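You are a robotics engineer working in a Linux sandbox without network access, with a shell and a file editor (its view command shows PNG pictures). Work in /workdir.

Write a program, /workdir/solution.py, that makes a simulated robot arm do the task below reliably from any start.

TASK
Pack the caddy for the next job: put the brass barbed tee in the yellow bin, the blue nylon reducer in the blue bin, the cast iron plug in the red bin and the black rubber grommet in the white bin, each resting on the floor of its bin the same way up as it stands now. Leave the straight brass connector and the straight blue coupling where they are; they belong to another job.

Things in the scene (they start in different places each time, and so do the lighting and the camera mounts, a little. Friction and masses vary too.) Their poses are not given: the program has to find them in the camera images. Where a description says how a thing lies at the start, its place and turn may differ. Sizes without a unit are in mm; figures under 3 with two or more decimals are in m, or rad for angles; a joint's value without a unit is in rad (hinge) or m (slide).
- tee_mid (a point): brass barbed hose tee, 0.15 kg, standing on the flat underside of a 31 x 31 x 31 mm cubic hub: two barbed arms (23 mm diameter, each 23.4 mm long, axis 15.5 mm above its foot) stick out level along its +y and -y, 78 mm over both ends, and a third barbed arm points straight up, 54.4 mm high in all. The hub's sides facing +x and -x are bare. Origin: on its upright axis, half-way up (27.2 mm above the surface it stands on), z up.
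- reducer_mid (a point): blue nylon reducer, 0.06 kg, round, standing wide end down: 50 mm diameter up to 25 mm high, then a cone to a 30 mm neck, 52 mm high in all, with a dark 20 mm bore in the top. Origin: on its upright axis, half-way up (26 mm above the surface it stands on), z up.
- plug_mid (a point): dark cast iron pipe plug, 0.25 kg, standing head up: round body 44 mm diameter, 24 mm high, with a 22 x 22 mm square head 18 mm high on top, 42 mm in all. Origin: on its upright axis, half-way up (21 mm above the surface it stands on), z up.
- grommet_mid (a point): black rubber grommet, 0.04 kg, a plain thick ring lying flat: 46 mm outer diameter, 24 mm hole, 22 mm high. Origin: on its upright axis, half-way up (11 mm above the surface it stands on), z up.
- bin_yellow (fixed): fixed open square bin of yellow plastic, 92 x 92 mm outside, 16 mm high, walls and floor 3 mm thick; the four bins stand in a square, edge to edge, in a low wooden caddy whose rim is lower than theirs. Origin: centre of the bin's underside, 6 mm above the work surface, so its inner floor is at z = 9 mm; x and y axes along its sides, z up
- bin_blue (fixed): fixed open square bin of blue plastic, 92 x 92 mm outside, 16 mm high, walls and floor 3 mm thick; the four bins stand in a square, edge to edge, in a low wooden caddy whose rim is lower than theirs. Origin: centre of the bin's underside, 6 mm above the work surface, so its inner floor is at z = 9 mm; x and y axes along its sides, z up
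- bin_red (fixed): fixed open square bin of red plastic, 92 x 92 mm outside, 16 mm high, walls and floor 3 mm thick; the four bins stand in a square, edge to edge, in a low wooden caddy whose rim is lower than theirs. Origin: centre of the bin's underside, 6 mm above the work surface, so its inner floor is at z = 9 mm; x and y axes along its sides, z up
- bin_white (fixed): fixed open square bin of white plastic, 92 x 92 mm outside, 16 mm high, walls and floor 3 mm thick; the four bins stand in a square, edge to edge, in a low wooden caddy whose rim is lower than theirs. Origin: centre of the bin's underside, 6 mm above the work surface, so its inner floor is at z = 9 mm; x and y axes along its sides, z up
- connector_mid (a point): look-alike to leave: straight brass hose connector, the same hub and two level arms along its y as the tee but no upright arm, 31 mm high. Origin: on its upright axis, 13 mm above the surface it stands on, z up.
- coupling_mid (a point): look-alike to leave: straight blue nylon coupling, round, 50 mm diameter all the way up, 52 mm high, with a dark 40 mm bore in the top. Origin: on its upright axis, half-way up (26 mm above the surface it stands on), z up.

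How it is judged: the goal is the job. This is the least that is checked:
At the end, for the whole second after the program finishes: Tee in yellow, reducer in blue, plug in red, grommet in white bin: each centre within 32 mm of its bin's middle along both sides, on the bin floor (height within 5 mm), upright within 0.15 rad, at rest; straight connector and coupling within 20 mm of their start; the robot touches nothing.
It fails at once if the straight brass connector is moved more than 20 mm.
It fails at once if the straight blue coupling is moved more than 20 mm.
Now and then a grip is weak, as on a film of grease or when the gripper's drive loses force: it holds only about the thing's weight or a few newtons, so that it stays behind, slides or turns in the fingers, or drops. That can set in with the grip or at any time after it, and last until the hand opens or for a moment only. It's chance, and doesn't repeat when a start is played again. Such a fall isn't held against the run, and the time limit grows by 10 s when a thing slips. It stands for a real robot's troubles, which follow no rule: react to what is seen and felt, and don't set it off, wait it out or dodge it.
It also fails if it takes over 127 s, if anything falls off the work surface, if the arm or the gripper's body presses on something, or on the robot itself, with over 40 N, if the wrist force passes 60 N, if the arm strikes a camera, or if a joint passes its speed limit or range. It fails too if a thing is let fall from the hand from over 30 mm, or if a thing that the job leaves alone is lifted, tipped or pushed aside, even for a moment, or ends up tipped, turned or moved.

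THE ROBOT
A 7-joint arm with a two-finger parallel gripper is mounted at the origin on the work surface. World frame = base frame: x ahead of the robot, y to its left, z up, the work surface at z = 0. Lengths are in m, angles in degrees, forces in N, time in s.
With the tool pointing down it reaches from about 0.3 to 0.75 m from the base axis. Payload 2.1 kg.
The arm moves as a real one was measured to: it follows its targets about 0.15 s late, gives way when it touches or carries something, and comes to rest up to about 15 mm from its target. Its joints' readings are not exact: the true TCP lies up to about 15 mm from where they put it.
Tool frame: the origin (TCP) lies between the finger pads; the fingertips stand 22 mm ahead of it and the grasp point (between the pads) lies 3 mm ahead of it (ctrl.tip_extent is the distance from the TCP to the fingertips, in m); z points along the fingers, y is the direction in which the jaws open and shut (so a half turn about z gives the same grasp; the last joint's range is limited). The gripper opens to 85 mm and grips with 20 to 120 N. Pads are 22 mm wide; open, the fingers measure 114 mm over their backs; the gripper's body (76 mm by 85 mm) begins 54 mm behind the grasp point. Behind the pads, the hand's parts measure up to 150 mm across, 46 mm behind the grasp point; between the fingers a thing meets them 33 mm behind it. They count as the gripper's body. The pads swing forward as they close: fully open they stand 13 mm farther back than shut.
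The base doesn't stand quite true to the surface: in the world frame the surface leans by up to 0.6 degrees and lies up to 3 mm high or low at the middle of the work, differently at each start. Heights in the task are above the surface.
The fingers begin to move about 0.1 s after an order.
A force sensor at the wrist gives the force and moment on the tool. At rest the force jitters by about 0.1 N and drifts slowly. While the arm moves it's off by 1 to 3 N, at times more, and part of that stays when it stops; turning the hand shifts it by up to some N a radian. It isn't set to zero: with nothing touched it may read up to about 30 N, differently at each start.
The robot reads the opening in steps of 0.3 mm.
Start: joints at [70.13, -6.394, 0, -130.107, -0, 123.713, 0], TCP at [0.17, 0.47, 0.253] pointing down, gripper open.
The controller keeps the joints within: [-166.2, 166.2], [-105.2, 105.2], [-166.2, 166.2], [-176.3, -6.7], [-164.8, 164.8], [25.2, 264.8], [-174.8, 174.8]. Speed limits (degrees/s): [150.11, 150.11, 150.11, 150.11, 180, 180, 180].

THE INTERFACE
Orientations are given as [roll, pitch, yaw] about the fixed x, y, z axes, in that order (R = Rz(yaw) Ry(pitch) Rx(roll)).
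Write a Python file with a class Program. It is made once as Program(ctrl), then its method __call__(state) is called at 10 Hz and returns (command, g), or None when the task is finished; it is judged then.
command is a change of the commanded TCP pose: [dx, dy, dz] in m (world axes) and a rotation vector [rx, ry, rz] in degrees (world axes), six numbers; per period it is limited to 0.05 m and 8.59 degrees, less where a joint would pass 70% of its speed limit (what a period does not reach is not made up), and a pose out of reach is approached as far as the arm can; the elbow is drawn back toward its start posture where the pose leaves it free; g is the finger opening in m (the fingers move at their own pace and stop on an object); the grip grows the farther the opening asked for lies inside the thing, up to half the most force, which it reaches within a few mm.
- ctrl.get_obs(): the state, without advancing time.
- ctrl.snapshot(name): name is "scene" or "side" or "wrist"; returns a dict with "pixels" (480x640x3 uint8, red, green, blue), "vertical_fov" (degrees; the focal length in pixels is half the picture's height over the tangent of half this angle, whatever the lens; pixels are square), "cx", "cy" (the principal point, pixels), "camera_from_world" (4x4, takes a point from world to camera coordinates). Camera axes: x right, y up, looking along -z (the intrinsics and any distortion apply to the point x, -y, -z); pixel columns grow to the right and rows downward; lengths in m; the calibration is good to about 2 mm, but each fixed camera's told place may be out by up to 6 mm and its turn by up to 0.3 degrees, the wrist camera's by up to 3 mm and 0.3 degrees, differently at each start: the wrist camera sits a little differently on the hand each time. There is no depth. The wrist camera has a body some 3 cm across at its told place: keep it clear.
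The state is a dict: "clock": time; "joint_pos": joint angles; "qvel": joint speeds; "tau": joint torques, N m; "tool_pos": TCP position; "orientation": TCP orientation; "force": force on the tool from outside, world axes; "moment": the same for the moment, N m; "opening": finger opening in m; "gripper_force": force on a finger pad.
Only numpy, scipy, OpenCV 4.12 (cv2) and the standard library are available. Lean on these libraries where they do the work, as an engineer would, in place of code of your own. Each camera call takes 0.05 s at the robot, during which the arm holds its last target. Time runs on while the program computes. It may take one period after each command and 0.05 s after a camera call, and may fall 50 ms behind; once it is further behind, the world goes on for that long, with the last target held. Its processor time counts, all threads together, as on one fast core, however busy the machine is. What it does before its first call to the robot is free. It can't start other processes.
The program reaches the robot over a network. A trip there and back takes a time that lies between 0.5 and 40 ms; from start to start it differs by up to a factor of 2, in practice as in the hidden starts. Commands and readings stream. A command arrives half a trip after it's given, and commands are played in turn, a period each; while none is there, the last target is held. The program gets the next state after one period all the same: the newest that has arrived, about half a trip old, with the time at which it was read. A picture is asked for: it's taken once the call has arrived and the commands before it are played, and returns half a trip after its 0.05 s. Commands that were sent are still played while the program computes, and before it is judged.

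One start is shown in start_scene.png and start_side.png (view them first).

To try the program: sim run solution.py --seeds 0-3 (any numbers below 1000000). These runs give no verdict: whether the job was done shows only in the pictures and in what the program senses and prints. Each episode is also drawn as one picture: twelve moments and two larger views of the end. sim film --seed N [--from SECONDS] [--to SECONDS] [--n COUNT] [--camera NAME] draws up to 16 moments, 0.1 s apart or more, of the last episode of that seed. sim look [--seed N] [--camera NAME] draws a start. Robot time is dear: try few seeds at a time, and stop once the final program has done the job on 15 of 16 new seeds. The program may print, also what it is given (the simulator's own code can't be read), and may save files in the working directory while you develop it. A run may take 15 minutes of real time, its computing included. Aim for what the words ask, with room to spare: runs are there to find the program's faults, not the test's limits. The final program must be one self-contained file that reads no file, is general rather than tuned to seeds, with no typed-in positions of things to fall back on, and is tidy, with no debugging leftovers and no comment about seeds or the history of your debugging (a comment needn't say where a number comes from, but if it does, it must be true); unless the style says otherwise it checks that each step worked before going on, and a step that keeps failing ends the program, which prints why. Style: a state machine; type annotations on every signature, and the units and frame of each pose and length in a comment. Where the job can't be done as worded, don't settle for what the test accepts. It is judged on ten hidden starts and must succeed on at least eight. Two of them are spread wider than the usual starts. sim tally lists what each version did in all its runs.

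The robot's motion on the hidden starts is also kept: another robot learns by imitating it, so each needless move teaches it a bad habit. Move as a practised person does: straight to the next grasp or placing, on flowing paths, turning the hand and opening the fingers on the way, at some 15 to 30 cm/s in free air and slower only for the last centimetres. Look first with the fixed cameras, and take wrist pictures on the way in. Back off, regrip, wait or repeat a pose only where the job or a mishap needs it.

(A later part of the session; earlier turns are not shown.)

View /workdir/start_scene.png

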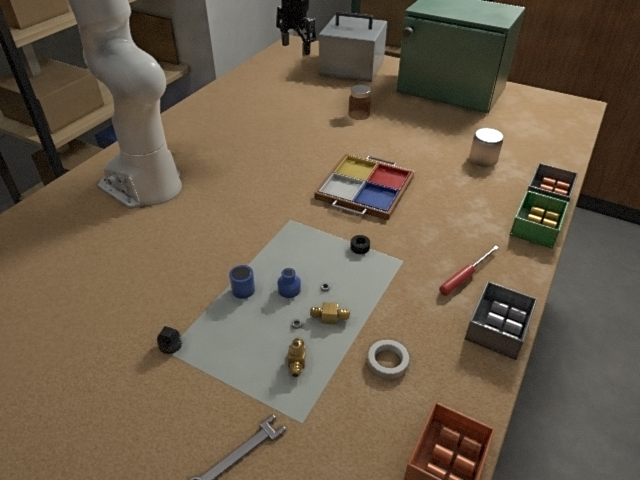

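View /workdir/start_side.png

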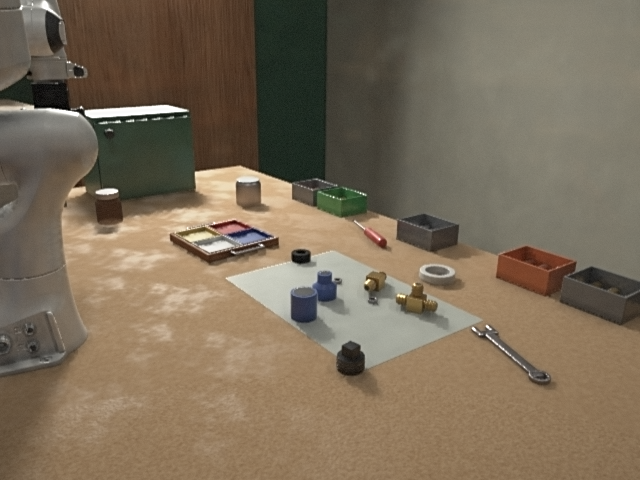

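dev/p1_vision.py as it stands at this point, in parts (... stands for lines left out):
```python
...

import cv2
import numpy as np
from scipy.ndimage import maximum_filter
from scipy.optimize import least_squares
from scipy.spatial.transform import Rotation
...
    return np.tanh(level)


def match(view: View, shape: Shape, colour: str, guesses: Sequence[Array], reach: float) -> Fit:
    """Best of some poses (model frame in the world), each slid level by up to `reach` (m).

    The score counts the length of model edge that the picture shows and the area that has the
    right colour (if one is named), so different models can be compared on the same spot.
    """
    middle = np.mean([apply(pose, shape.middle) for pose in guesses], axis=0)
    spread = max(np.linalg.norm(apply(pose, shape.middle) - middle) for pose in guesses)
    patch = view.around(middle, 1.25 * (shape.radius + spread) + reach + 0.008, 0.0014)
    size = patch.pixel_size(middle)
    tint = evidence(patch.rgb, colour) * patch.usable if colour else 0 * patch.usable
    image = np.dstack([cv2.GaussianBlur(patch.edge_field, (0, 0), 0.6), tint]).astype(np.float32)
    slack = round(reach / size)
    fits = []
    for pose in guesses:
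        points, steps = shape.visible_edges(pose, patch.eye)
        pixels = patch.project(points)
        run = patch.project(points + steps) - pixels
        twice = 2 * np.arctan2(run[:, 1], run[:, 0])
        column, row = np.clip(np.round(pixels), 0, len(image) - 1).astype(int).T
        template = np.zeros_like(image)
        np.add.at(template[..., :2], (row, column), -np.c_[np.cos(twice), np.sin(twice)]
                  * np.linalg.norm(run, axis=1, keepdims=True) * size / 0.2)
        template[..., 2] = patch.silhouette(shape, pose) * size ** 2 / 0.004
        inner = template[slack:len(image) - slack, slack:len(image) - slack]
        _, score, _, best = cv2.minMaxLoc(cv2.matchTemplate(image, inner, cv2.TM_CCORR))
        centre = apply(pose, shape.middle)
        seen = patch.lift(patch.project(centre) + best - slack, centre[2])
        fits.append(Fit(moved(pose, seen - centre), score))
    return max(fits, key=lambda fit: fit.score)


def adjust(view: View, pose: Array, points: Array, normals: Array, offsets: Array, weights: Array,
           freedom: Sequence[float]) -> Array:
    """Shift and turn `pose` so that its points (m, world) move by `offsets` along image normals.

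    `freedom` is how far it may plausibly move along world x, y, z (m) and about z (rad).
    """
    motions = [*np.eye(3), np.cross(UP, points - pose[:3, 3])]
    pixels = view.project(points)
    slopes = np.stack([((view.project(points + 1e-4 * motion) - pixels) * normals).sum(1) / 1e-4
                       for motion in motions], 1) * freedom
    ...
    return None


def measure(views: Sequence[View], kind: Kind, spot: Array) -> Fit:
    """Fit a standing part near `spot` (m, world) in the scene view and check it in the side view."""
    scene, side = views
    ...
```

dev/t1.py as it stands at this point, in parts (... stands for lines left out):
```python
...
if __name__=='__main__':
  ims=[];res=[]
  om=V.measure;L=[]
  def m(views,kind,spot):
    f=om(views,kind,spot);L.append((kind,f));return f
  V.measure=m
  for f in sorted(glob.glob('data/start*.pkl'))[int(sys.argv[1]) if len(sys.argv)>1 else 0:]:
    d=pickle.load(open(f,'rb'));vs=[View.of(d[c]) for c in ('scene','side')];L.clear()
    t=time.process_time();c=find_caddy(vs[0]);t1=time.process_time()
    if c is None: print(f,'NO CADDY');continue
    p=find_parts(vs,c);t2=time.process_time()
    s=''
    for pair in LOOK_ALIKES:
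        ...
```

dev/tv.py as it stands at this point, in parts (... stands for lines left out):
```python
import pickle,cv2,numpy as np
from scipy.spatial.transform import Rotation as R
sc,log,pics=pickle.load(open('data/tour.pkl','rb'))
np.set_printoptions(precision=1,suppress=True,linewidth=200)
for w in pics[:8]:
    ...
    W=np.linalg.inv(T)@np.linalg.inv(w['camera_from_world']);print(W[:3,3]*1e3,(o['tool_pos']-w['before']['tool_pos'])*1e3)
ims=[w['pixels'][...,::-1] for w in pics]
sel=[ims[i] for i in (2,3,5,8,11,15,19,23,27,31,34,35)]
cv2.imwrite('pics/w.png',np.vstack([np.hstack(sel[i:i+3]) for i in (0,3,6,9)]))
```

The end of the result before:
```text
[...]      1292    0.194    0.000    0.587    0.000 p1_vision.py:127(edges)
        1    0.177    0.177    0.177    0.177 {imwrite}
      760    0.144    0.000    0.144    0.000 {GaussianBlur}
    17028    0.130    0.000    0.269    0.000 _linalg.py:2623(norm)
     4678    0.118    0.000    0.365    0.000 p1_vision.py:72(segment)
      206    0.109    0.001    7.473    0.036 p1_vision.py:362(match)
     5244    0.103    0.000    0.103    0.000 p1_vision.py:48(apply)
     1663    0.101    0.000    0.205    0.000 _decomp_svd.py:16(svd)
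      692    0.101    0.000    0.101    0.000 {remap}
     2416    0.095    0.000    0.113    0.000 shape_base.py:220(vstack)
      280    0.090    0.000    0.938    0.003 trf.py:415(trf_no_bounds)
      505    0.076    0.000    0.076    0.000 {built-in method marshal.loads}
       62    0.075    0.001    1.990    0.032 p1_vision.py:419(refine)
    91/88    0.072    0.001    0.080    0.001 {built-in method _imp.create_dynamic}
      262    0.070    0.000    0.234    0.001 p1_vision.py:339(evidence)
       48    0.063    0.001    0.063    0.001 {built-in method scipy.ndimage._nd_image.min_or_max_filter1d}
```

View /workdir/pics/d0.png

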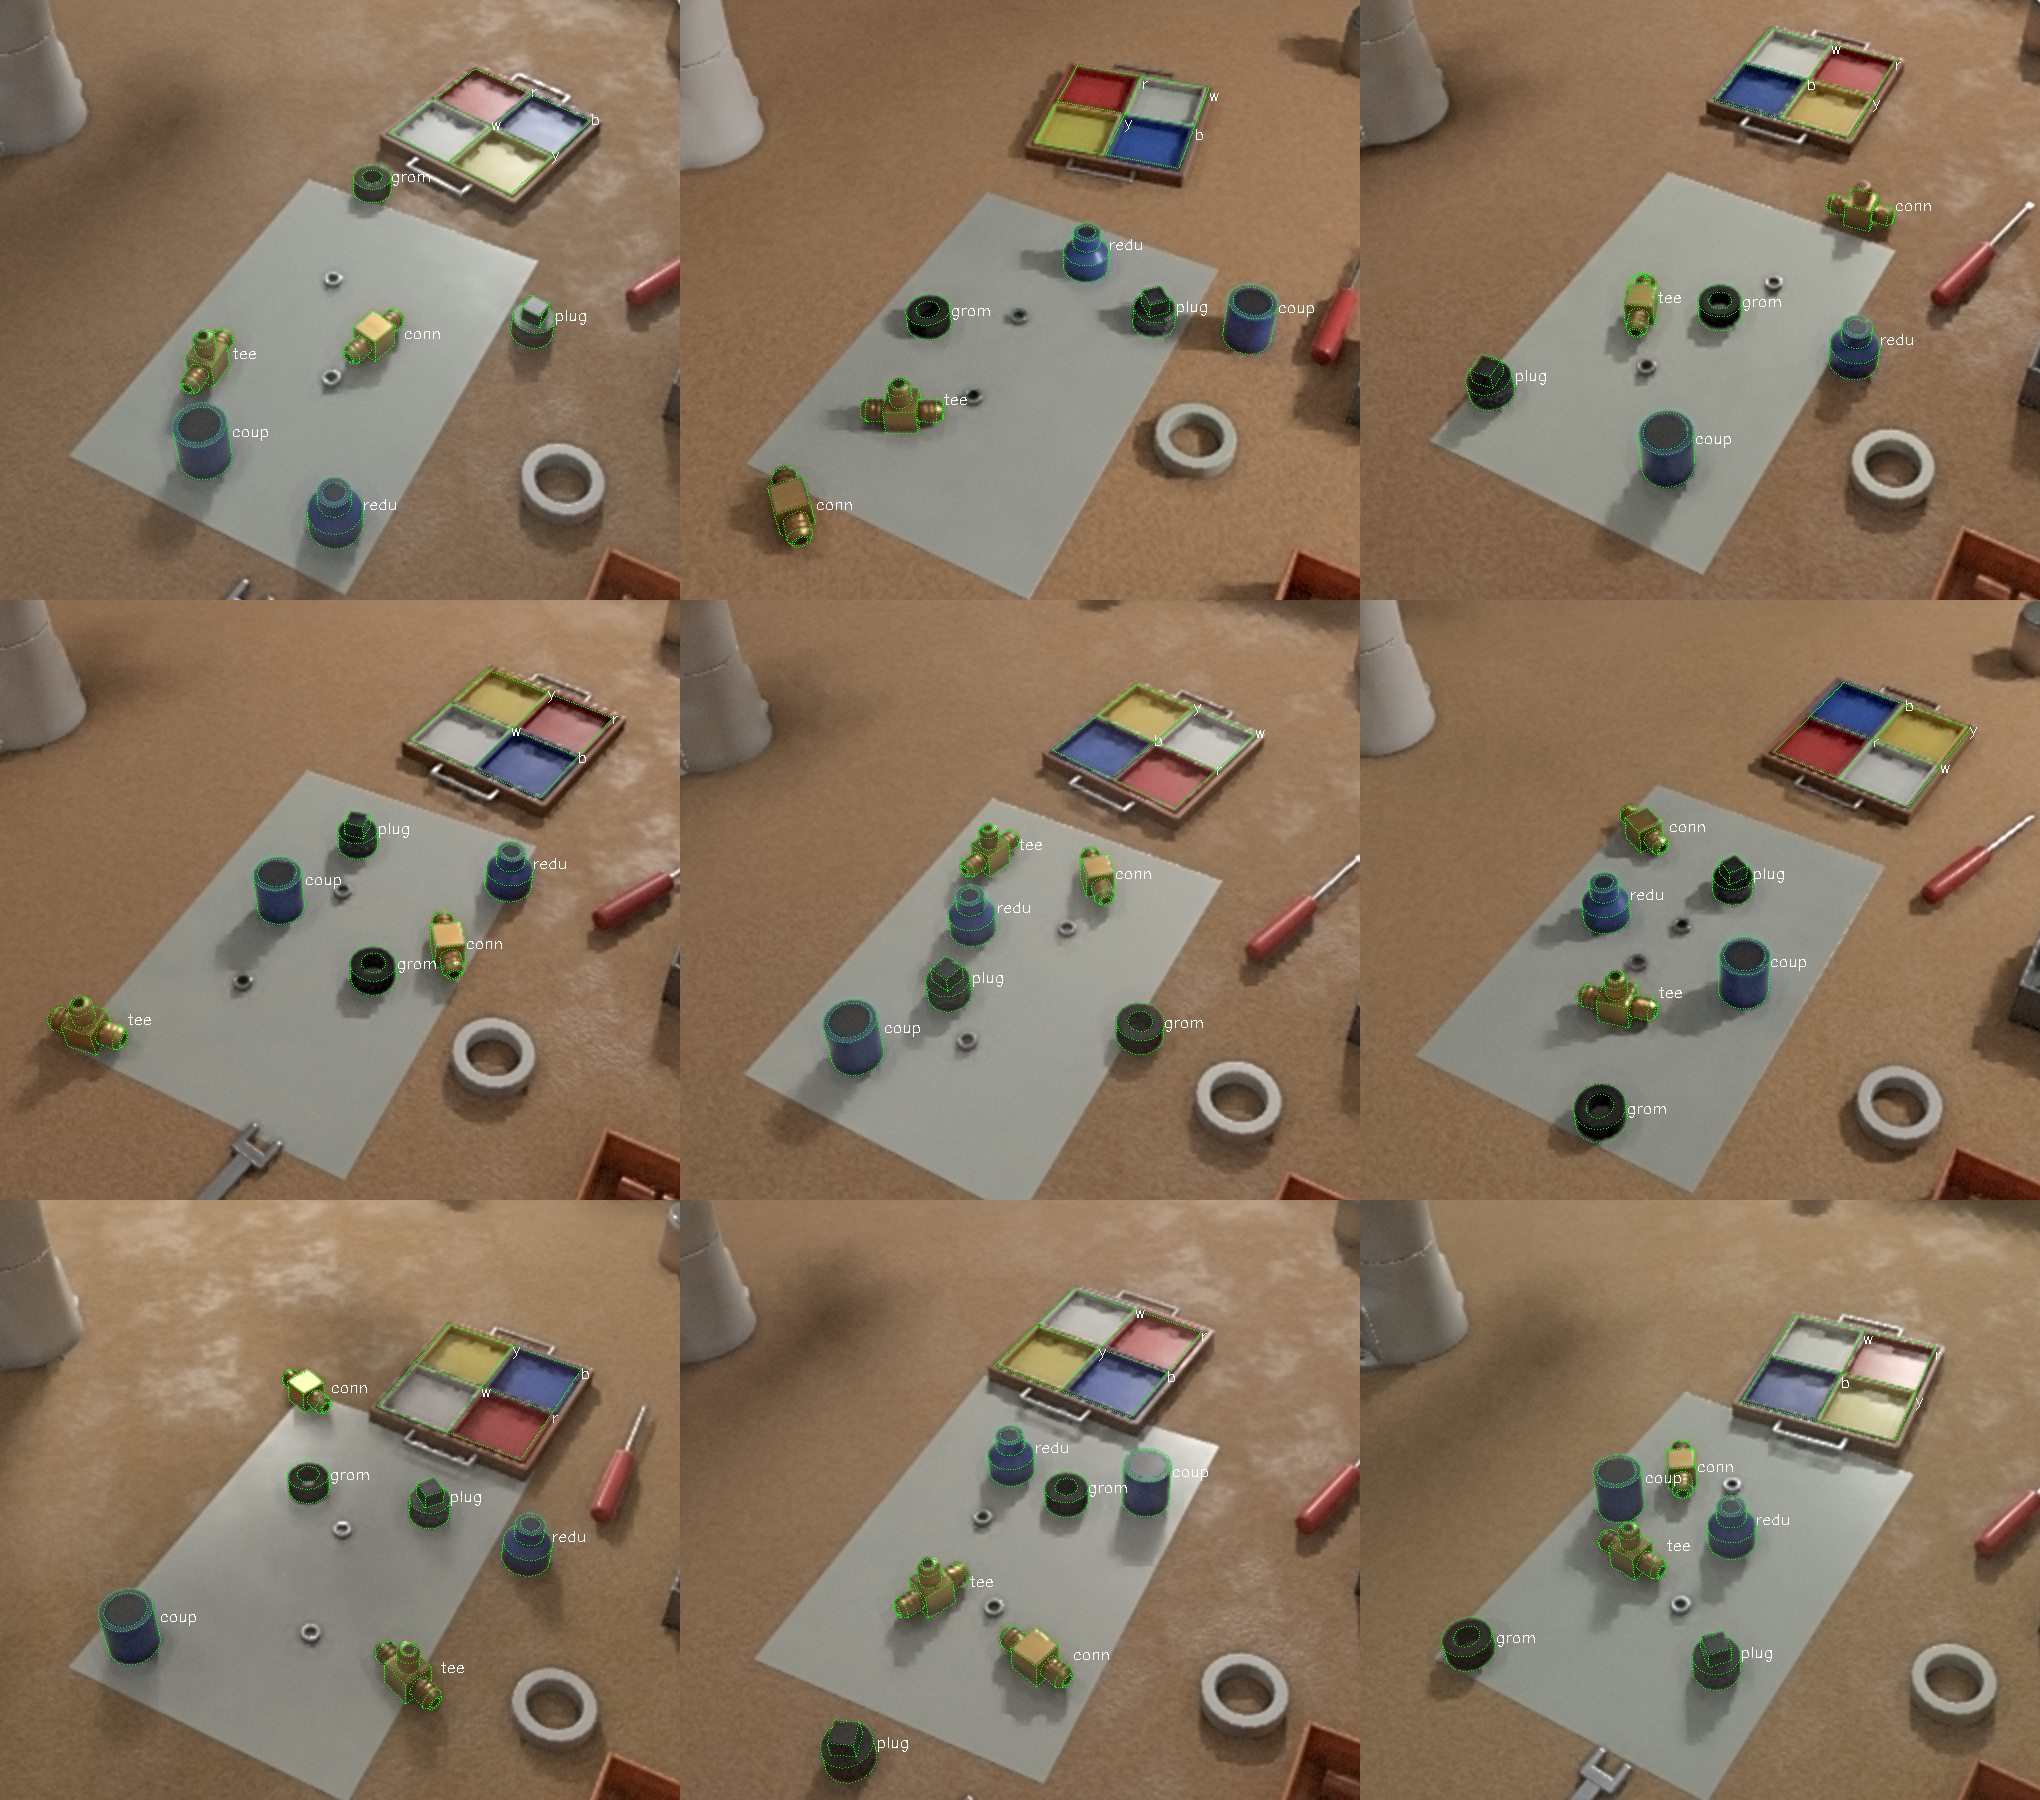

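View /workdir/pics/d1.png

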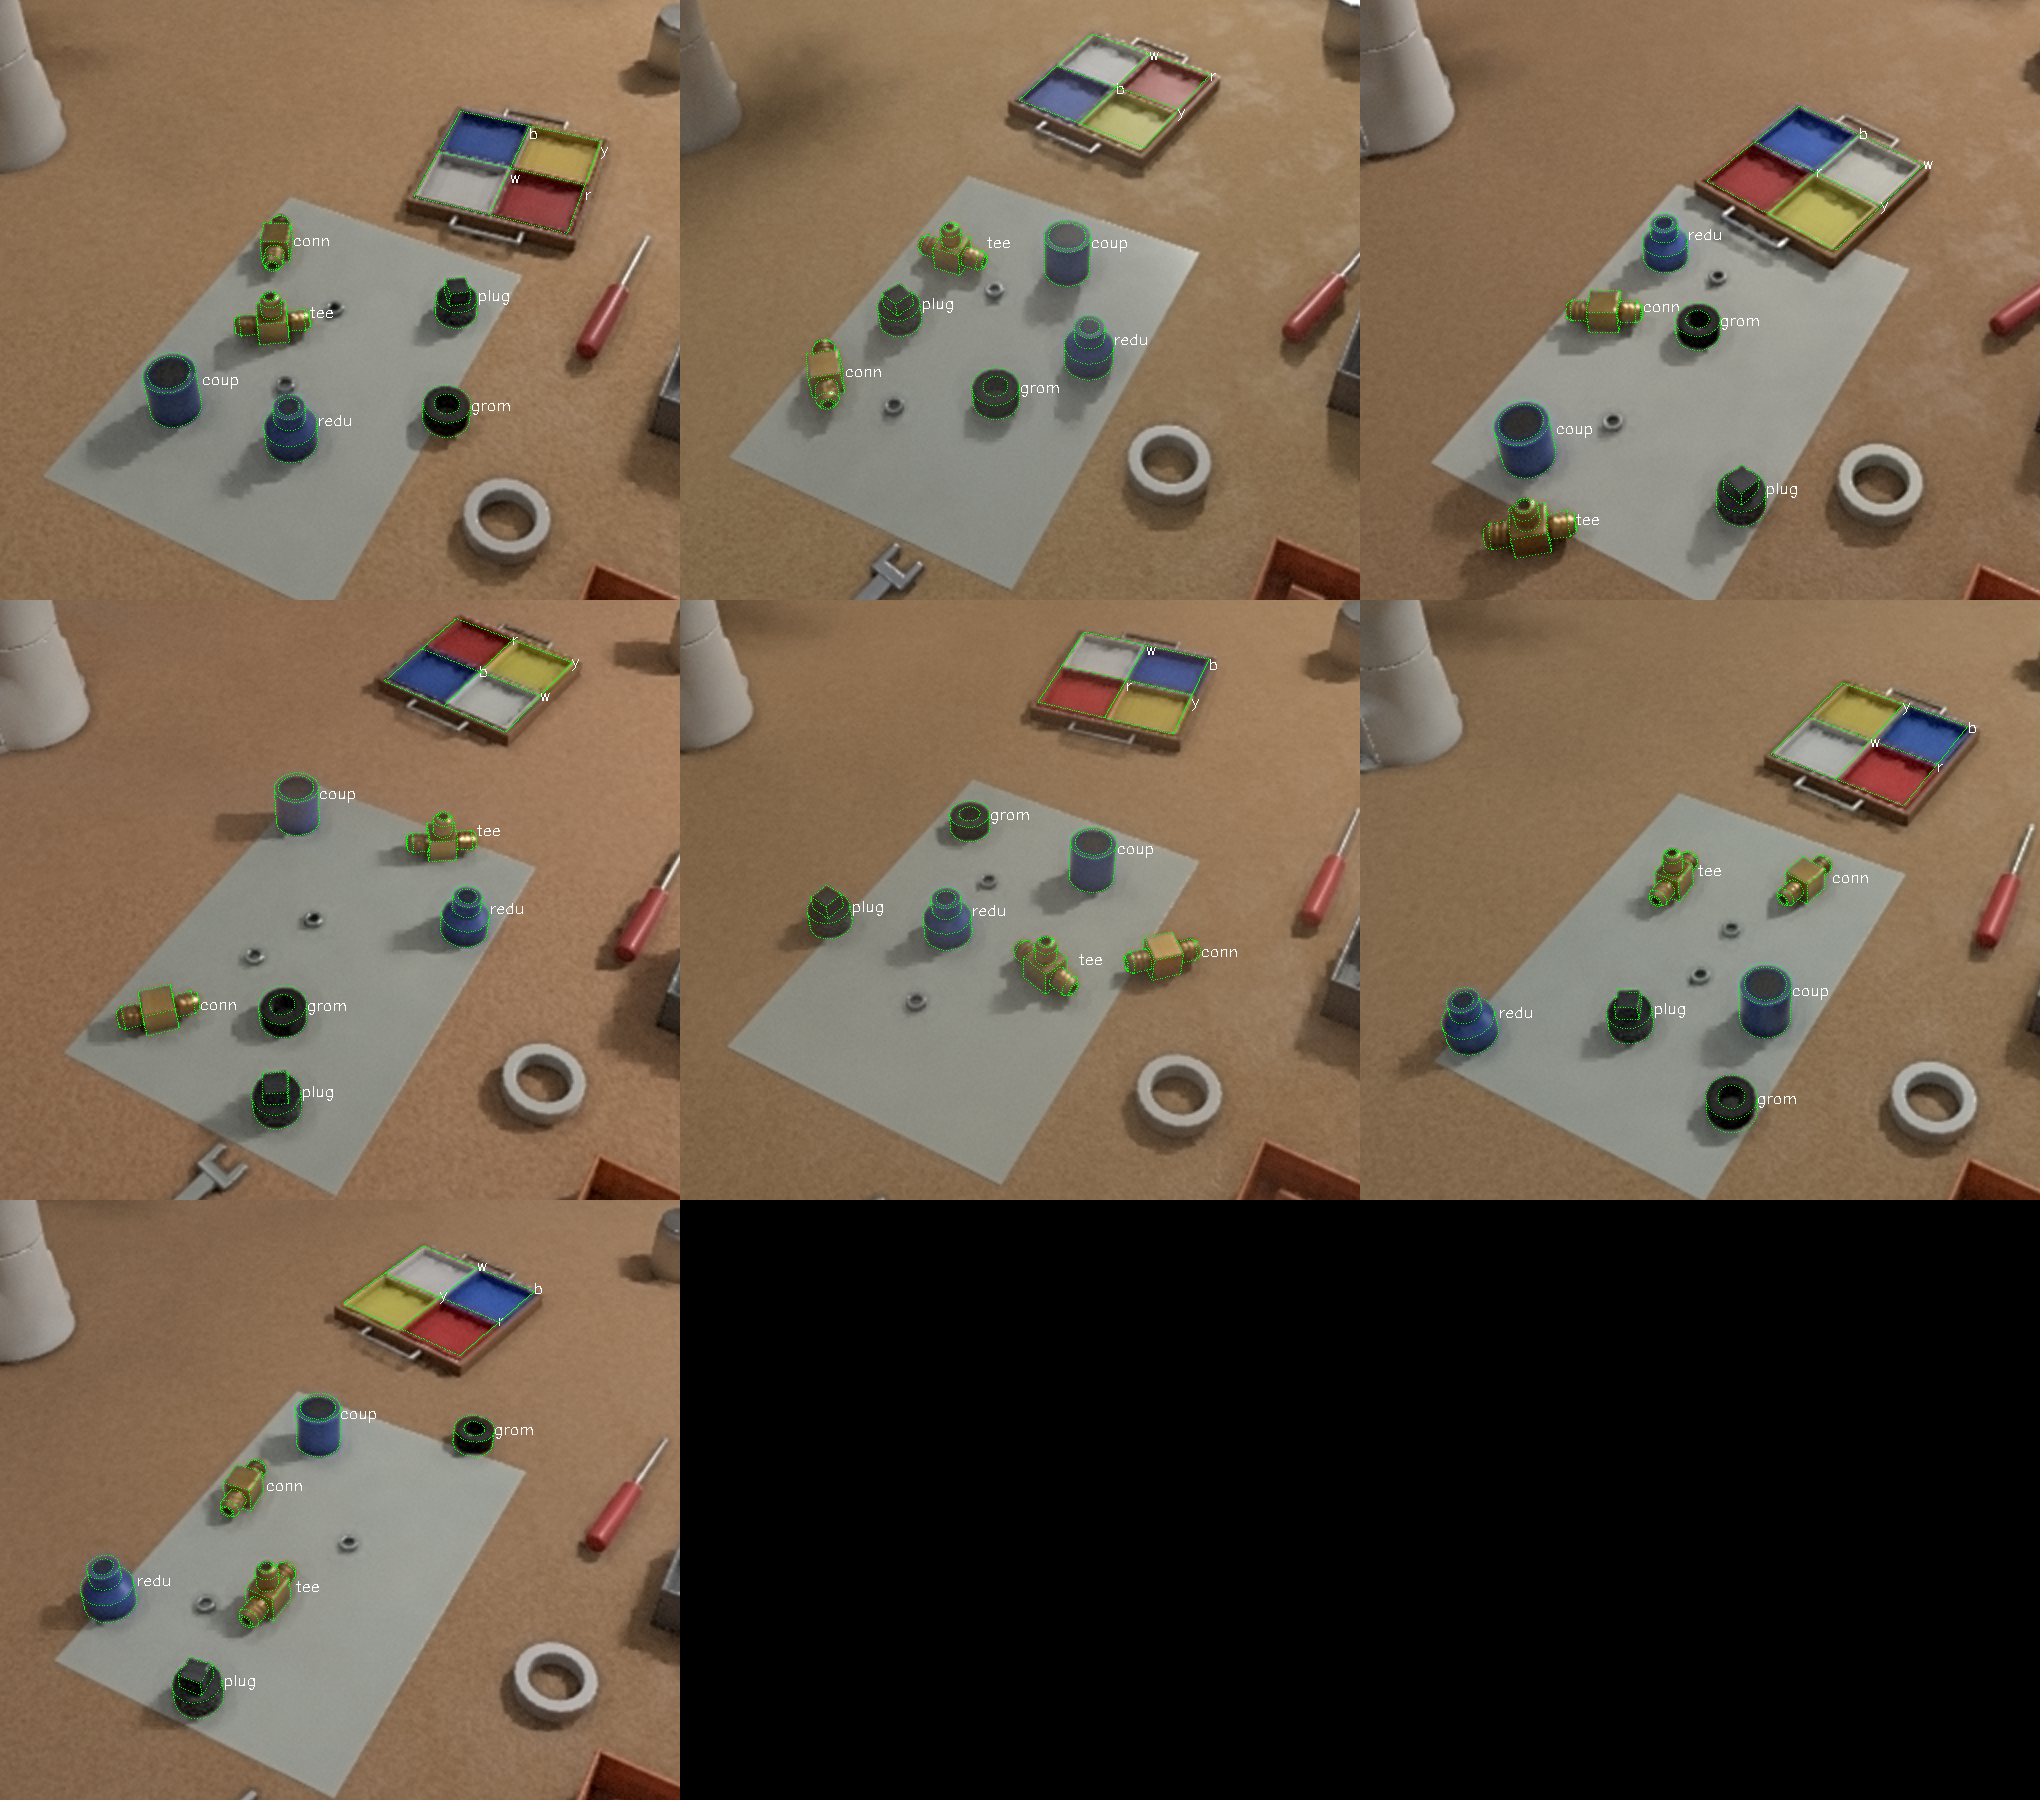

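```bash
cd /workdir; python3 - <<'E'
s=open('dev/p1_vision.py').read()
a=s.index("def match(");b=s.index("def adjust(")
s=s[:a]+'''def match(view: View, shape: Shape, colour: str, guesses: Sequence[Array], reach: float) -> Fit:
    """Best of some poses (model frame in the world), each slid level by up to `reach` (m).

    The score adds up the length of model edge that the picture shows and the area that has the
    right colour (if one is named), less any of that colour just outside the outline. Different
    models can therefore be compared on the same spot.
    """
    middles = [apply(pose, shape.middle) for pose in guesses]
    middle = np.mean(middles, axis=0)
    spread = np.linalg.norm(middles - middle, axis=1).max()
    patch = view.around(middle, 1.2 * (shape.radius + spread) + reach + 0.008, 0.0014)
    size = patch.pixel_size(middle)
    tint = evidence(patch.rgb, colour) * patch.usable if colour else 0 * patch.usable
    layers = np.float32([*cv2.split(cv2.GaussianBlur(patch.edge_field, (0, 0), 0.6)),
                         tint, np.maximum(tint, 0)])
    side, slack = len(tint), max(1, round(reach / size))
    spectra = fft.rfft2(layers, (fft.next_fast_len(side, real=True),) * 2)
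    shifts = np.arange(-slack, slack + 1)
    fits = []
    for pose, centre in zip(guesses, middles):
        points, steps = shape.visible_edges(pose, patch.eye)
        pixels = patch.project(points)
        run = patch.project(points + steps) - pixels
        twice = 2 * np.arctan2(run[:, 1], run[:, 0])
        length = np.linalg.norm(run, axis=1) * size / 0.2
        cells = tuple(np.clip(np.round(pixels[:, ::-1]), 0, side - 1).astype(int).T)
        template = np.zeros((4, spectra.shape[1], spectra.shape[1]), np.float32)
        np.add.at(template[0], cells, -np.cos(twice) * length)
        np.add.at(template[1], cells, -np.sin(twice) * length)
        inside = patch.silhouette(shape, pose)
        halo = cv2.dilate(inside, np.ones((9, 9), np.uint8)) - inside
        template[2:, :side, :side] = np.array([inside, -1.0 * halo]) * size ** 2 / 0.004
        scores = fft.irfft2((spectra * fft.rfft2(template).conj()).sum(axis=0), template.shape[1:])
        _, score, _, best = cv2.minMaxLoc(scores[np.ix_(shifts, shifts)])
        seen = patch.lift(patch.project(centre) + best - slack, centre[2])
        fits.append(Fit(moved(pose, seen - centre), score))
    return max(fits, key=lambda fit: fit.score)


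'''+s[b:]
s=s.replace("from scipy.ndimage","from scipy import fft\nfrom scipy.ndimage")
a=s.index("def measure(");
s=s[:a]+'''def measure(scene: View, side: View, kind: Kind, spot: Array, slack: float) -> Fit:
    """Fit a standing part near `spot` (m, world); the side view must agree within `slack` (m)."""
    guesses = [make_pose((*spot[:2], 0), yaw) for yaw in kind.yaws(np.radians(15))]
    fit = match(scene, kind.shape, kind.colour, guesses, 0.028)
    if fit.score > 0.2:
        pose = refine(scene, kind.shape, fit.pose, (0.003, 0.003, 1e-6, 0.1)).pose
        fit = Fit(pose, match(scene, kind.shape, kind.colour, [pose], 0.002).score
                  + match(side, kind.shape, kind.colour, [pose], slack).score)
    return fit


def find_parts(scene: View, side: View, caddy: Caddy) -> dict[Kind, Fit]:
    """Find the six parts, telling each pair of one colour apart by its shapes.

    The blue pair comes first and serves to shift the side view into line with the scene view.
    """
    grid, allowed = bench_grid(0.022)
    pixels = scene.project(grid)
    top = scene.from_above(grid)
    free = (caddy.distance(grid) > 0.004) & (sample(scene.usable, pixels) > 0.5)
    found: dict[Kind, Fit] = {}
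    for pair in LOOK_ALIKES:
        slack = 0.004 if found else 0.02
        spots = peaks(np.where(free, evidence(top, pair[0].colour), -1), grid, allowed, 0.04, 4)
        fits = [[fit for fit in (measure(scene, side, kind, spot, slack) for spot in spots)
                 if caddy.distance(fit.pose[:3, 3]) > 0] for kind in pair]
        options = [(a, b) for a, b in itertools.product(*fits)
                   if np.linalg.norm(a.pose[:2, 3] - b.pose[:2, 3]) > 0.04]
        if not options:
            continue
        best = dict(zip(pair, max(options, key=lambda two: two[0].score + two[1].score)))
        if not found:
            kind = max(best, key=lambda each: best[each].score)
            seen = match(side, kind.shape, kind.colour, [best[kind].pose], slack).pose
            side.centre = side.centre + side.project(seen[:3, 3]) - side.project(best[kind].pose[:3, 3])
        for kind, fit in best.items():
            free &= sample(scene.silhouette(kind.shape, fit.pose), pixels) == 0
        found.update(best)
    return found


# ----------------------------------------------------------------------------------------- the hand

PAD_HALF_WIDTH = 0.011  # m, along tool x
TIP_EXTENT = 0.022      # m from the TCP to the fingertips when the jaws are shut
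FULL_OPENING = 0.085    # m


def tip_reach(opening: float) -> float:
    """Tool z (m) of the fingertips at an opening (m): each pad swings on a 57 mm link."""
    return TIP_EXTENT - 0.057 + float(np.sqrt(0.057 ** 2 - (opening / 2 - 0.0055) ** 2))


def hand_shape(opening: float) -> Shape:
    """Boxes (m, tool frame) around the pads, their carriers, the knuckles and the palm."""
    face, tip = opening / 2, tip_reach(opening)
    boxes = [Block((-0.038, -0.043, -0.12), (0.038, 0.043, -0.05))]
    for side in (-1, 1):
        boxes += [Block((-PAD_HALF_WIDTH, side * face, tip),
                        (PAD_HALF_WIDTH, side * (face + 0.0075), tip - 0.038)),
                  Block((-0.014, side * face, tip - 0.018), (0.014, side * (face + 0.015), tip - 0.05)),
                  Block((-0.02, side * min(face, 0.02), tip - 0.04), (0.02, side * (face + 0.033), -0.07))]
    return Shape(*boxes)

'''
open('dev/p1_vision.py','w').write(s)
s=open('dev/t1.py').read()
s=s.replace("def m(views,kind,spot):\n    f=om(views,kind,spot);","def m(a,b,kind,*r):\n    f=om(a,b,kind,*r);").replace("find_parts(vs,c)","find_parts(*vs,c)")
open('dev/t1.py','w').write(s)
E
cat > dev/t3.py <<'E'
import sys,pickle,glob,time; sys.path.insert(0,'dev')
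from t1 import *
np.set_printoptions(precision=1,suppress=True,linewidth=200)
sc,log,pics=pickle.load(open('data/tour.pkl','rb'))
d=pickle.load(open('data/start000.pkl','rb'));vs=[View.of(d[c]) for c in ('scene','side')]
c=find_caddy(vs[0]);P=find_parts(*vs,c)
def tp(o):
    T=np.eye(4);T[:3,:3]=Rotation.from_euler('xyz',o['orientation'],degrees=True).as_matrix();T[:3,3]=o['tool_pos'];return T
mount=np.linalg.inv(tp(d['obs']))@np.linalg.inv(d['wrist']['camera_from_world'])
ims=[]
for i,w in enumerate(pics):
    v=View.of(w);tool=v.camera@np.linalg.inv(mount);t=time.process_time();v.hide(hand_shape(w['obs']['opening']),tool,8);th=time.process_time()-t
    items=[]
    u=v.project(c.pose[:3,3])
    if 0<u[0]<700 and 0<u[1]<480:
        t=time.process_time();f=refine_caddy(v,c,.03,True);print(i,'caddy',(f.pose-c.pose)[:3,3]*1e3,'%.1f score %.1f t %.3f hide %.3f'%(np.degrees(yaw_of(f.pose)-yaw_of(c.pose)),f.score,time.process_time()-t,th));items+=rims(c,f.pose)
    for k,x in P.items():
        u=v.project(apply(x.pose,k.shape.middle))
        if 60<u[0]<580 and 50<u[1]<330:
            t=time.process_time();m=match(v,k.shape,k.colour,[moved(x.pose,(0,0,dz)) for dz in (-.012,0,.012)],.035);t1=time.process_time();f=refine(v,k.shape,m.pose,(.005,.005,.01,.1));t2=time.process_time()
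            o=[q for p in LOOK_ALIKES if k in p for q in p if q is not k][0]
            sc=match(v,k.shape,k.colour,[f.pose],.002).score;so=match(v,o.shape,o.colour,[f.pose],.012).score
            print(i,k.name,'h %.0f'%(tool[2,3]*1e3),(f.pose-x.pose)[:3,3]*1e3,'%.1f  m %.2f found %.2f own %.2f alike %.2f t %.3f %.3f'%(np.degrees(yaw_of(f.pose)-yaw_of(x.pose)),m.score,f.score,sc,so,t1-t,t2-t1));items.append((k.name,k.shape.visible_edges(f.pose,v.eye)[0]))
    v.rgb[v.usable==0]+=(0,0,60);v.rgb=np.clip(v.rgb,0,255)
    ims.append(draw(v,items,1,(0,0,640,480)))
sel=[ims[i] for i in (3,5,8,11,15,19,27,31,34)]
cv2.imwrite('pics/w.png',np.vstack([np.hstack(sel[i:i+3]) for i in (0,3,6)]))
E
export OMP_NUM_THREADS=1 OPENBLAS_NUM_THREADS=1; python3 dev/t1.py; python3 dev/t3.py | sort -s -k2,2
```

View /workdir/pics/w.png

```text
000 0.11 0.84 cad 10.0  | 3.22 3.70 swap-margin 2.61 other 0.00 | 2.72 2.31 swap-margin 0.97 other 0.00 | 1.75 1.87 swap-margin 0.92 other 0.08 gap 106
001 0.10 1.07 cad 10.9  | 3.01 3.08 swap-margin 2.30 other 0.00 | 2.49 2.38 swap-margin 0.69 other 0.08 | 2.14 2.65 swap-margin 0.94 other 0.66 gap 98
002 0.09 0.82 cad 13.1  | 2.68 3.44 swap-margin 2.66 other 0.00 | 1.70 2.22 swap-margin 0.00 other 0.20 | 2.48 2.47 swap-margin 1.16 other 0.72 gap 83
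003 0.07 0.73 cad 12.4  | 2.76 3.72 swap-margin 4.10 other 1.50 | 2.43 2.16 swap-margin 0.60 other 0.00 | 2.19 2.60 swap-margin 0.89 other 0.57 gap 80
004 0.06 0.54 cad 10.7  | 2.91 3.37 swap-margin 2.49 other 0.00 | 2.05 1.93 swap-margin 0.57 other 0.00 | 2.10 2.41 swap-margin 1.35 other 0.07 gap 91
005 0.06 0.65 cad 11.4  | 3.22 3.39 swap-margin 2.50 other 0.00 | 2.97 2.13 swap-margin 0.94 other 0.00 | 2.12 2.75 swap-margin 0.86 other 0.72 gap 120
006 0.07 0.55 cad 11.9  | 2.55 3.56 swap-margin 2.65 other 0.00 | 2.40 1.97 swap-margin 0.70 other 0.00 | 2.23 2.37 swap-margin 1.16 other 0.00 gap 117
007 0.07 0.73 cad 9.4  | 2.99 2.86 swap-margin 3.86 other 1.48 | 2.24 2.08 swap-margin 0.74 other 0.00 | 2.30 2.52 swap-margin 1.21 other 0.51 gap 77
008 0.06 0.60 cad 12.4  | 2.37 2.73 swap-margin 3.21 other 0.80 | 1.80 1.21 swap-margin 0.35 other 0.00 | 2.21 2.53 swap-margin 0.85 other 0.12 gap 75
009 0.07 0.71 cad 11.8  | 3.04 3.29 swap-margin 2.46 other 0.06 | 2.60 1.99 swap-margin 0.67 other 0.07 | 2.24 2.59 swap-margin 1.07 other 0.65 gap 123
010 0.08 0.55 cad 11.8  | 2.69 2.28 swap-margin 1.91 other 0.00 | 1.51 1.30 swap-margin 0.38 other 0.00 | 1.04 2.18 swap-margin 0.44 other 0.08 gap 100
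011 0.06 0.73 cad 11.9  | 2.99 3.67 swap-margin 2.32 other 0.00 | 2.26 1.97 swap-margin 0.71 other 0.00 | 2.29 2.60 swap-margin 1.11 other 0.64 gap 88
012 0.08 0.81 cad 12.8  | 3.01 2.54 swap-margin 2.16 other 0.00 | 2.32 2.26 swap-margin 0.93 other 0.00 | 2.47 2.72 swap-margin 0.81 other 0.69 gap 98
013 0.07 0.60 cad 10.7  | 3.01 3.03 swap-margin 2.08 other 0.00 | 1.73 1.63 swap-margin 0.42 other 0.00 | 1.91 2.37 swap-margin 0.84 other 0.51 gap 119
014 0.10 0.71 cad 10.8  | 3.33 3.56 swap-margin 2.73 other 0.00 | 2.89 2.55 swap-margin 0.89 other 0.00 | 2.39 2.68 swap-margin 0.76 other 0.00 gap 110
015 0.08 0.96 cad 10.0  | 3.10 3.48 swap-margin 2.43 other 0.00 | 2.77 2.38 swap-margin 0.71 other 0.41 | 2.56 2.40 swap-margin 1.07 other 0.69 gap 121
2 caddy [-2.5 -8.8 35. ] 2.6 score 5.1 t 0.107 hide 0.007
3 caddy [  6.2 -16.1  20.1] 2.2 score 6.7 t 0.071 hide 0.007
4 caddy [  8.3 -19.8  16.1] 1.7 score 7.5 t 0.058 hide 0.006
5 caddy [  9.1 -21.   15.5] 1.6 score 9.3 t 0.046 hide 0.003
6 caddy [  9.  -21.3  15. ] 1.5 score 9.2 t 0.049 hide 0.004
7 caddy [  7.  -20.    8.3] 2.6 score 6.0 t 0.041 hide 0.003
8 caddy [  4.3 -18.3   5.7] 2.9 score 4.2 t 0.038 hide 0.003
9 caddy [  4.  -17.2   5.1] 2.8 score 3.7 t 0.051 hide 0.003
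10 caddy [  3.5 -16.6   5.5] 2.4 score 2.6 t 0.050 hide 0.003
11 caddy [  3.7 -16.1   4.9] 2.1 score 2.1 t 0.038 hide 0.003
12 caddy [  3.6 -16.8   5.5] 2.1 score 2.7 t 0.043 hide 0.004
13 caddy [  4.1 -19.4   5.5] 2.7 score 6.6 t 0.053 hide 0.004
14 connector h 140 [ 12.7 -19.6   5.4] 1.2  m 1.49 found 0.76 own 1.52 alike 1.34 t 0.019 0.022
15 connector h 156 [  9.3 -22.4   5.4] 0.2  m 1.43 found 0.77 own 1.60 alike 1.54 t 0.017 0.022
16 connector h 158 [  8.5 -22.4   6.9] 0.1  m 1.53 found 0.70 own 1.59 alike 1.49 t 0.017 0.021
17 connector h 141 [  8.5 -22.6   6.1] -0.0  m 1.41 found 0.63 own 1.50 alike 1.43 t 0.016 0.023
21 connector h 109 [  2.7 -26.4  -6.2] 0.2  m 1.51 found 0.63 own 1.49 alike 1.37 t 0.018 0.024
23 connector h 147 [  2.2 -15.9  -5.6] 1.0  m 1.52 found 0.69 own 1.63 alike 1.41 t 0.016 0.021
29 coupling h 113 [  4.6 -15.3   3.5] 0.0  m 1.23 found 0.89 own 1.34 alike 0.35 t 0.013 0.017
30 coupling h 139 [  7.  -13.7   2. ] 0.0  m 1.49 found 0.84 own 1.56 alike 0.87 t 0.011 0.019
31 coupling h 157 [  8.5 -12.4   1.9] 0.0  m 1.67 found 0.77 own 1.70 alike 0.66 t 0.013 0.015
32 coupling h 143 [  8.8 -11.8   2.3] 0.0  m 1.68 found 0.80 own 1.75 alike 0.57 t 0.013 0.017
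33 coupling h 113 [  9.3 -10.8   2.8] 0.0  m 1.71 found 0.77 own 1.83 alike 0.48 t 0.014 0.016
34 coupling h 100 [  9.9 -10.4   2.3] 0.0  m 1.41 found 0.65 own 1.51 alike 0.51 t 0.013 0.017
35 coupling h 148 [  8.6 -11.5   2. ] 0.0  m 1.61 found 0.82 own 1.71 alike 0.61 t 0.013 0.017
3 grommet h 182 [ 22.8 -24.6   0.3] -0.0  m 1.47 found 0.65 own 1.43 alike 1.18 t 0.019 0.030
4 grommet h 160 [ 18.6 -25.6   0.3] 0.0  m 1.67 found 0.80 own 1.69 alike 1.53 t 0.011 0.016
7 grommet h 150 [ 15.6 -22.5   0.2] -0.0  m 1.40 found 0.83 own 1.40 alike 1.21 t 0.010 0.014
8 grommet h 157 [ 15.9 -20.1  -3.6] -0.0  m 1.41 found 0.84 own 1.40 alike 1.16 t 0.010 0.012
9 grommet h 144 [ 16.  -19.4  -3.1] -0.0  m 1.42 found 0.85 own 1.43 alike 1.19 t 0.011 0.013
10 grommet h 114 [ 15.5 -18.2  -1.6] -0.0  m 1.41 found 0.87 own 1.45 alike 1.20 t 0.010 0.013
11 grommet h 100 [ 15.6 -17.8  -1.4] -0.0  m 1.31 found 0.76 own 1.33 alike 1.10 t 0.010 0.013
12 grommet h 102 [ 15.4 -17.8  -1.3] -0.0  m 1.42 found 0.86 own 1.44 alike 1.26 t 0.011 0.013
13 grommet h 119 [ 11.9 -20.   -0.4] -0.0  m 1.33 found 0.83 own 1.36 alike 1.13 t 0.013 0.015
15 plug h 156 [ 10.2 -21.1   2.5] -5.8  m 1.13 found 0.73 own 1.19 alike 1.01 t 0.012 0.015
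16 plug h 158 [  8.2 -21.8   3.1] -7.3  m 1.19 found 0.75 own 1.22 alike 1.13 t 0.011 0.017
17 plug h 141 [  8.3 -21.5   3.4] -6.2  m 1.20 found 0.79 own 1.24 alike 1.10 t 0.012 0.017
18 plug h 112 [  6.7 -19.1   9.6] -6.6  m 0.99 found 0.67 own 1.04 alike 0.93 t 0.012 0.018
19 plug h 99 [  7.  -18.6   9.4] -5.4  m 0.87 found 0.59 own 0.89 alike 0.81 t 0.013 0.017
20 plug h 98 [  6.7 -18.8   9.8] -6.0  m 0.93 found 0.66 own 0.94 alike 0.88 t 0.013 0.017
21 plug h 109 [  6.7 -19.    1.4] -3.0  m 1.34 found 0.75 own 1.38 alike 1.17 t 0.014 0.018
22 reducer h 128 [  6.8 -18.9   6.8] -0.0  m 2.15 found 0.85 own 2.15 alike 1.10 t 0.015 0.017
23 reducer h 147 [  4.7 -16.8   3.1] -0.0  m 1.90 found 0.80 own 1.86 alike 1.08 t 0.015 0.017
24 reducer h 159 [  2.9 -15.5   2.5] 0.0  m 1.85 found 0.84 own 1.87 alike 1.10 t 0.013 0.016
25 reducer h 141 [  3.1 -15.2   2.5] -0.0  m 1.87 found 0.82 own 1.80 alike 1.05 t 0.014 0.019
26 reducer h 112 [  3.2 -14.2   3.7] 0.0  m 1.70 found 0.77 own 1.74 alike 0.96 t 0.014 0.017
27 reducer h 99 [  3.7 -13.9   2.7] 0.0  m 1.45 found 0.68 own 1.50 alike 0.77 t 0.014 0.017
28 reducer h 99 [  3.5 -13.8   3.4] 0.0  m 1.34 found 0.62 own 1.35 alike 0.76 t 0.015 0.017
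29 reducer h 113 [  9.  -14.1  -5.4] 0.0  m 0.61 found 0.26 own 0.64 alike 0.52 t 0.013 0.016
30 reducer h 139 [  7.9 -11.    2.6] 0.0  m 1.61 found 0.62 own 1.59 alike 0.76 t 0.015 0.015
29 tee h 113 [  2.2 -16.4   0. ] 1.1  m 1.74 found 0.69 own 1.82 alike 1.36 t 0.022 0.028
30 tee h 139 [  4.6 -14.4   1.3] 1.5  m 1.30 found 0.77 own 1.31 alike 0.97 t 0.021 0.028
31 tee h 157 [  6.3 -13.1   0.3] 2.0  m 1.31 found 0.71 own 1.35 alike 0.95 t 0.021 0.026
32 tee h 143 [  6.2 -13.2   2.3] 1.7  m 1.35 found 0.64 own 1.33 alike 0.95 t 0.020 0.026
33 tee h 113 [  6.6 -12.4   3.1] 1.4  m 1.38 found 0.66 own 1.35 alike 1.00 t 0.019 0.025
34 tee h 100 [  6.7 -11.9   2.8] 1.4  m 1.30 found 0.67 own 1.24 alike 0.97 t 0.019 0.024
35 tee h 148 [  6.3 -12.4   0.8] 1.8  m 1.40 found 0.73 own 1.39 alike 0.99 t 0.022 0.025
```

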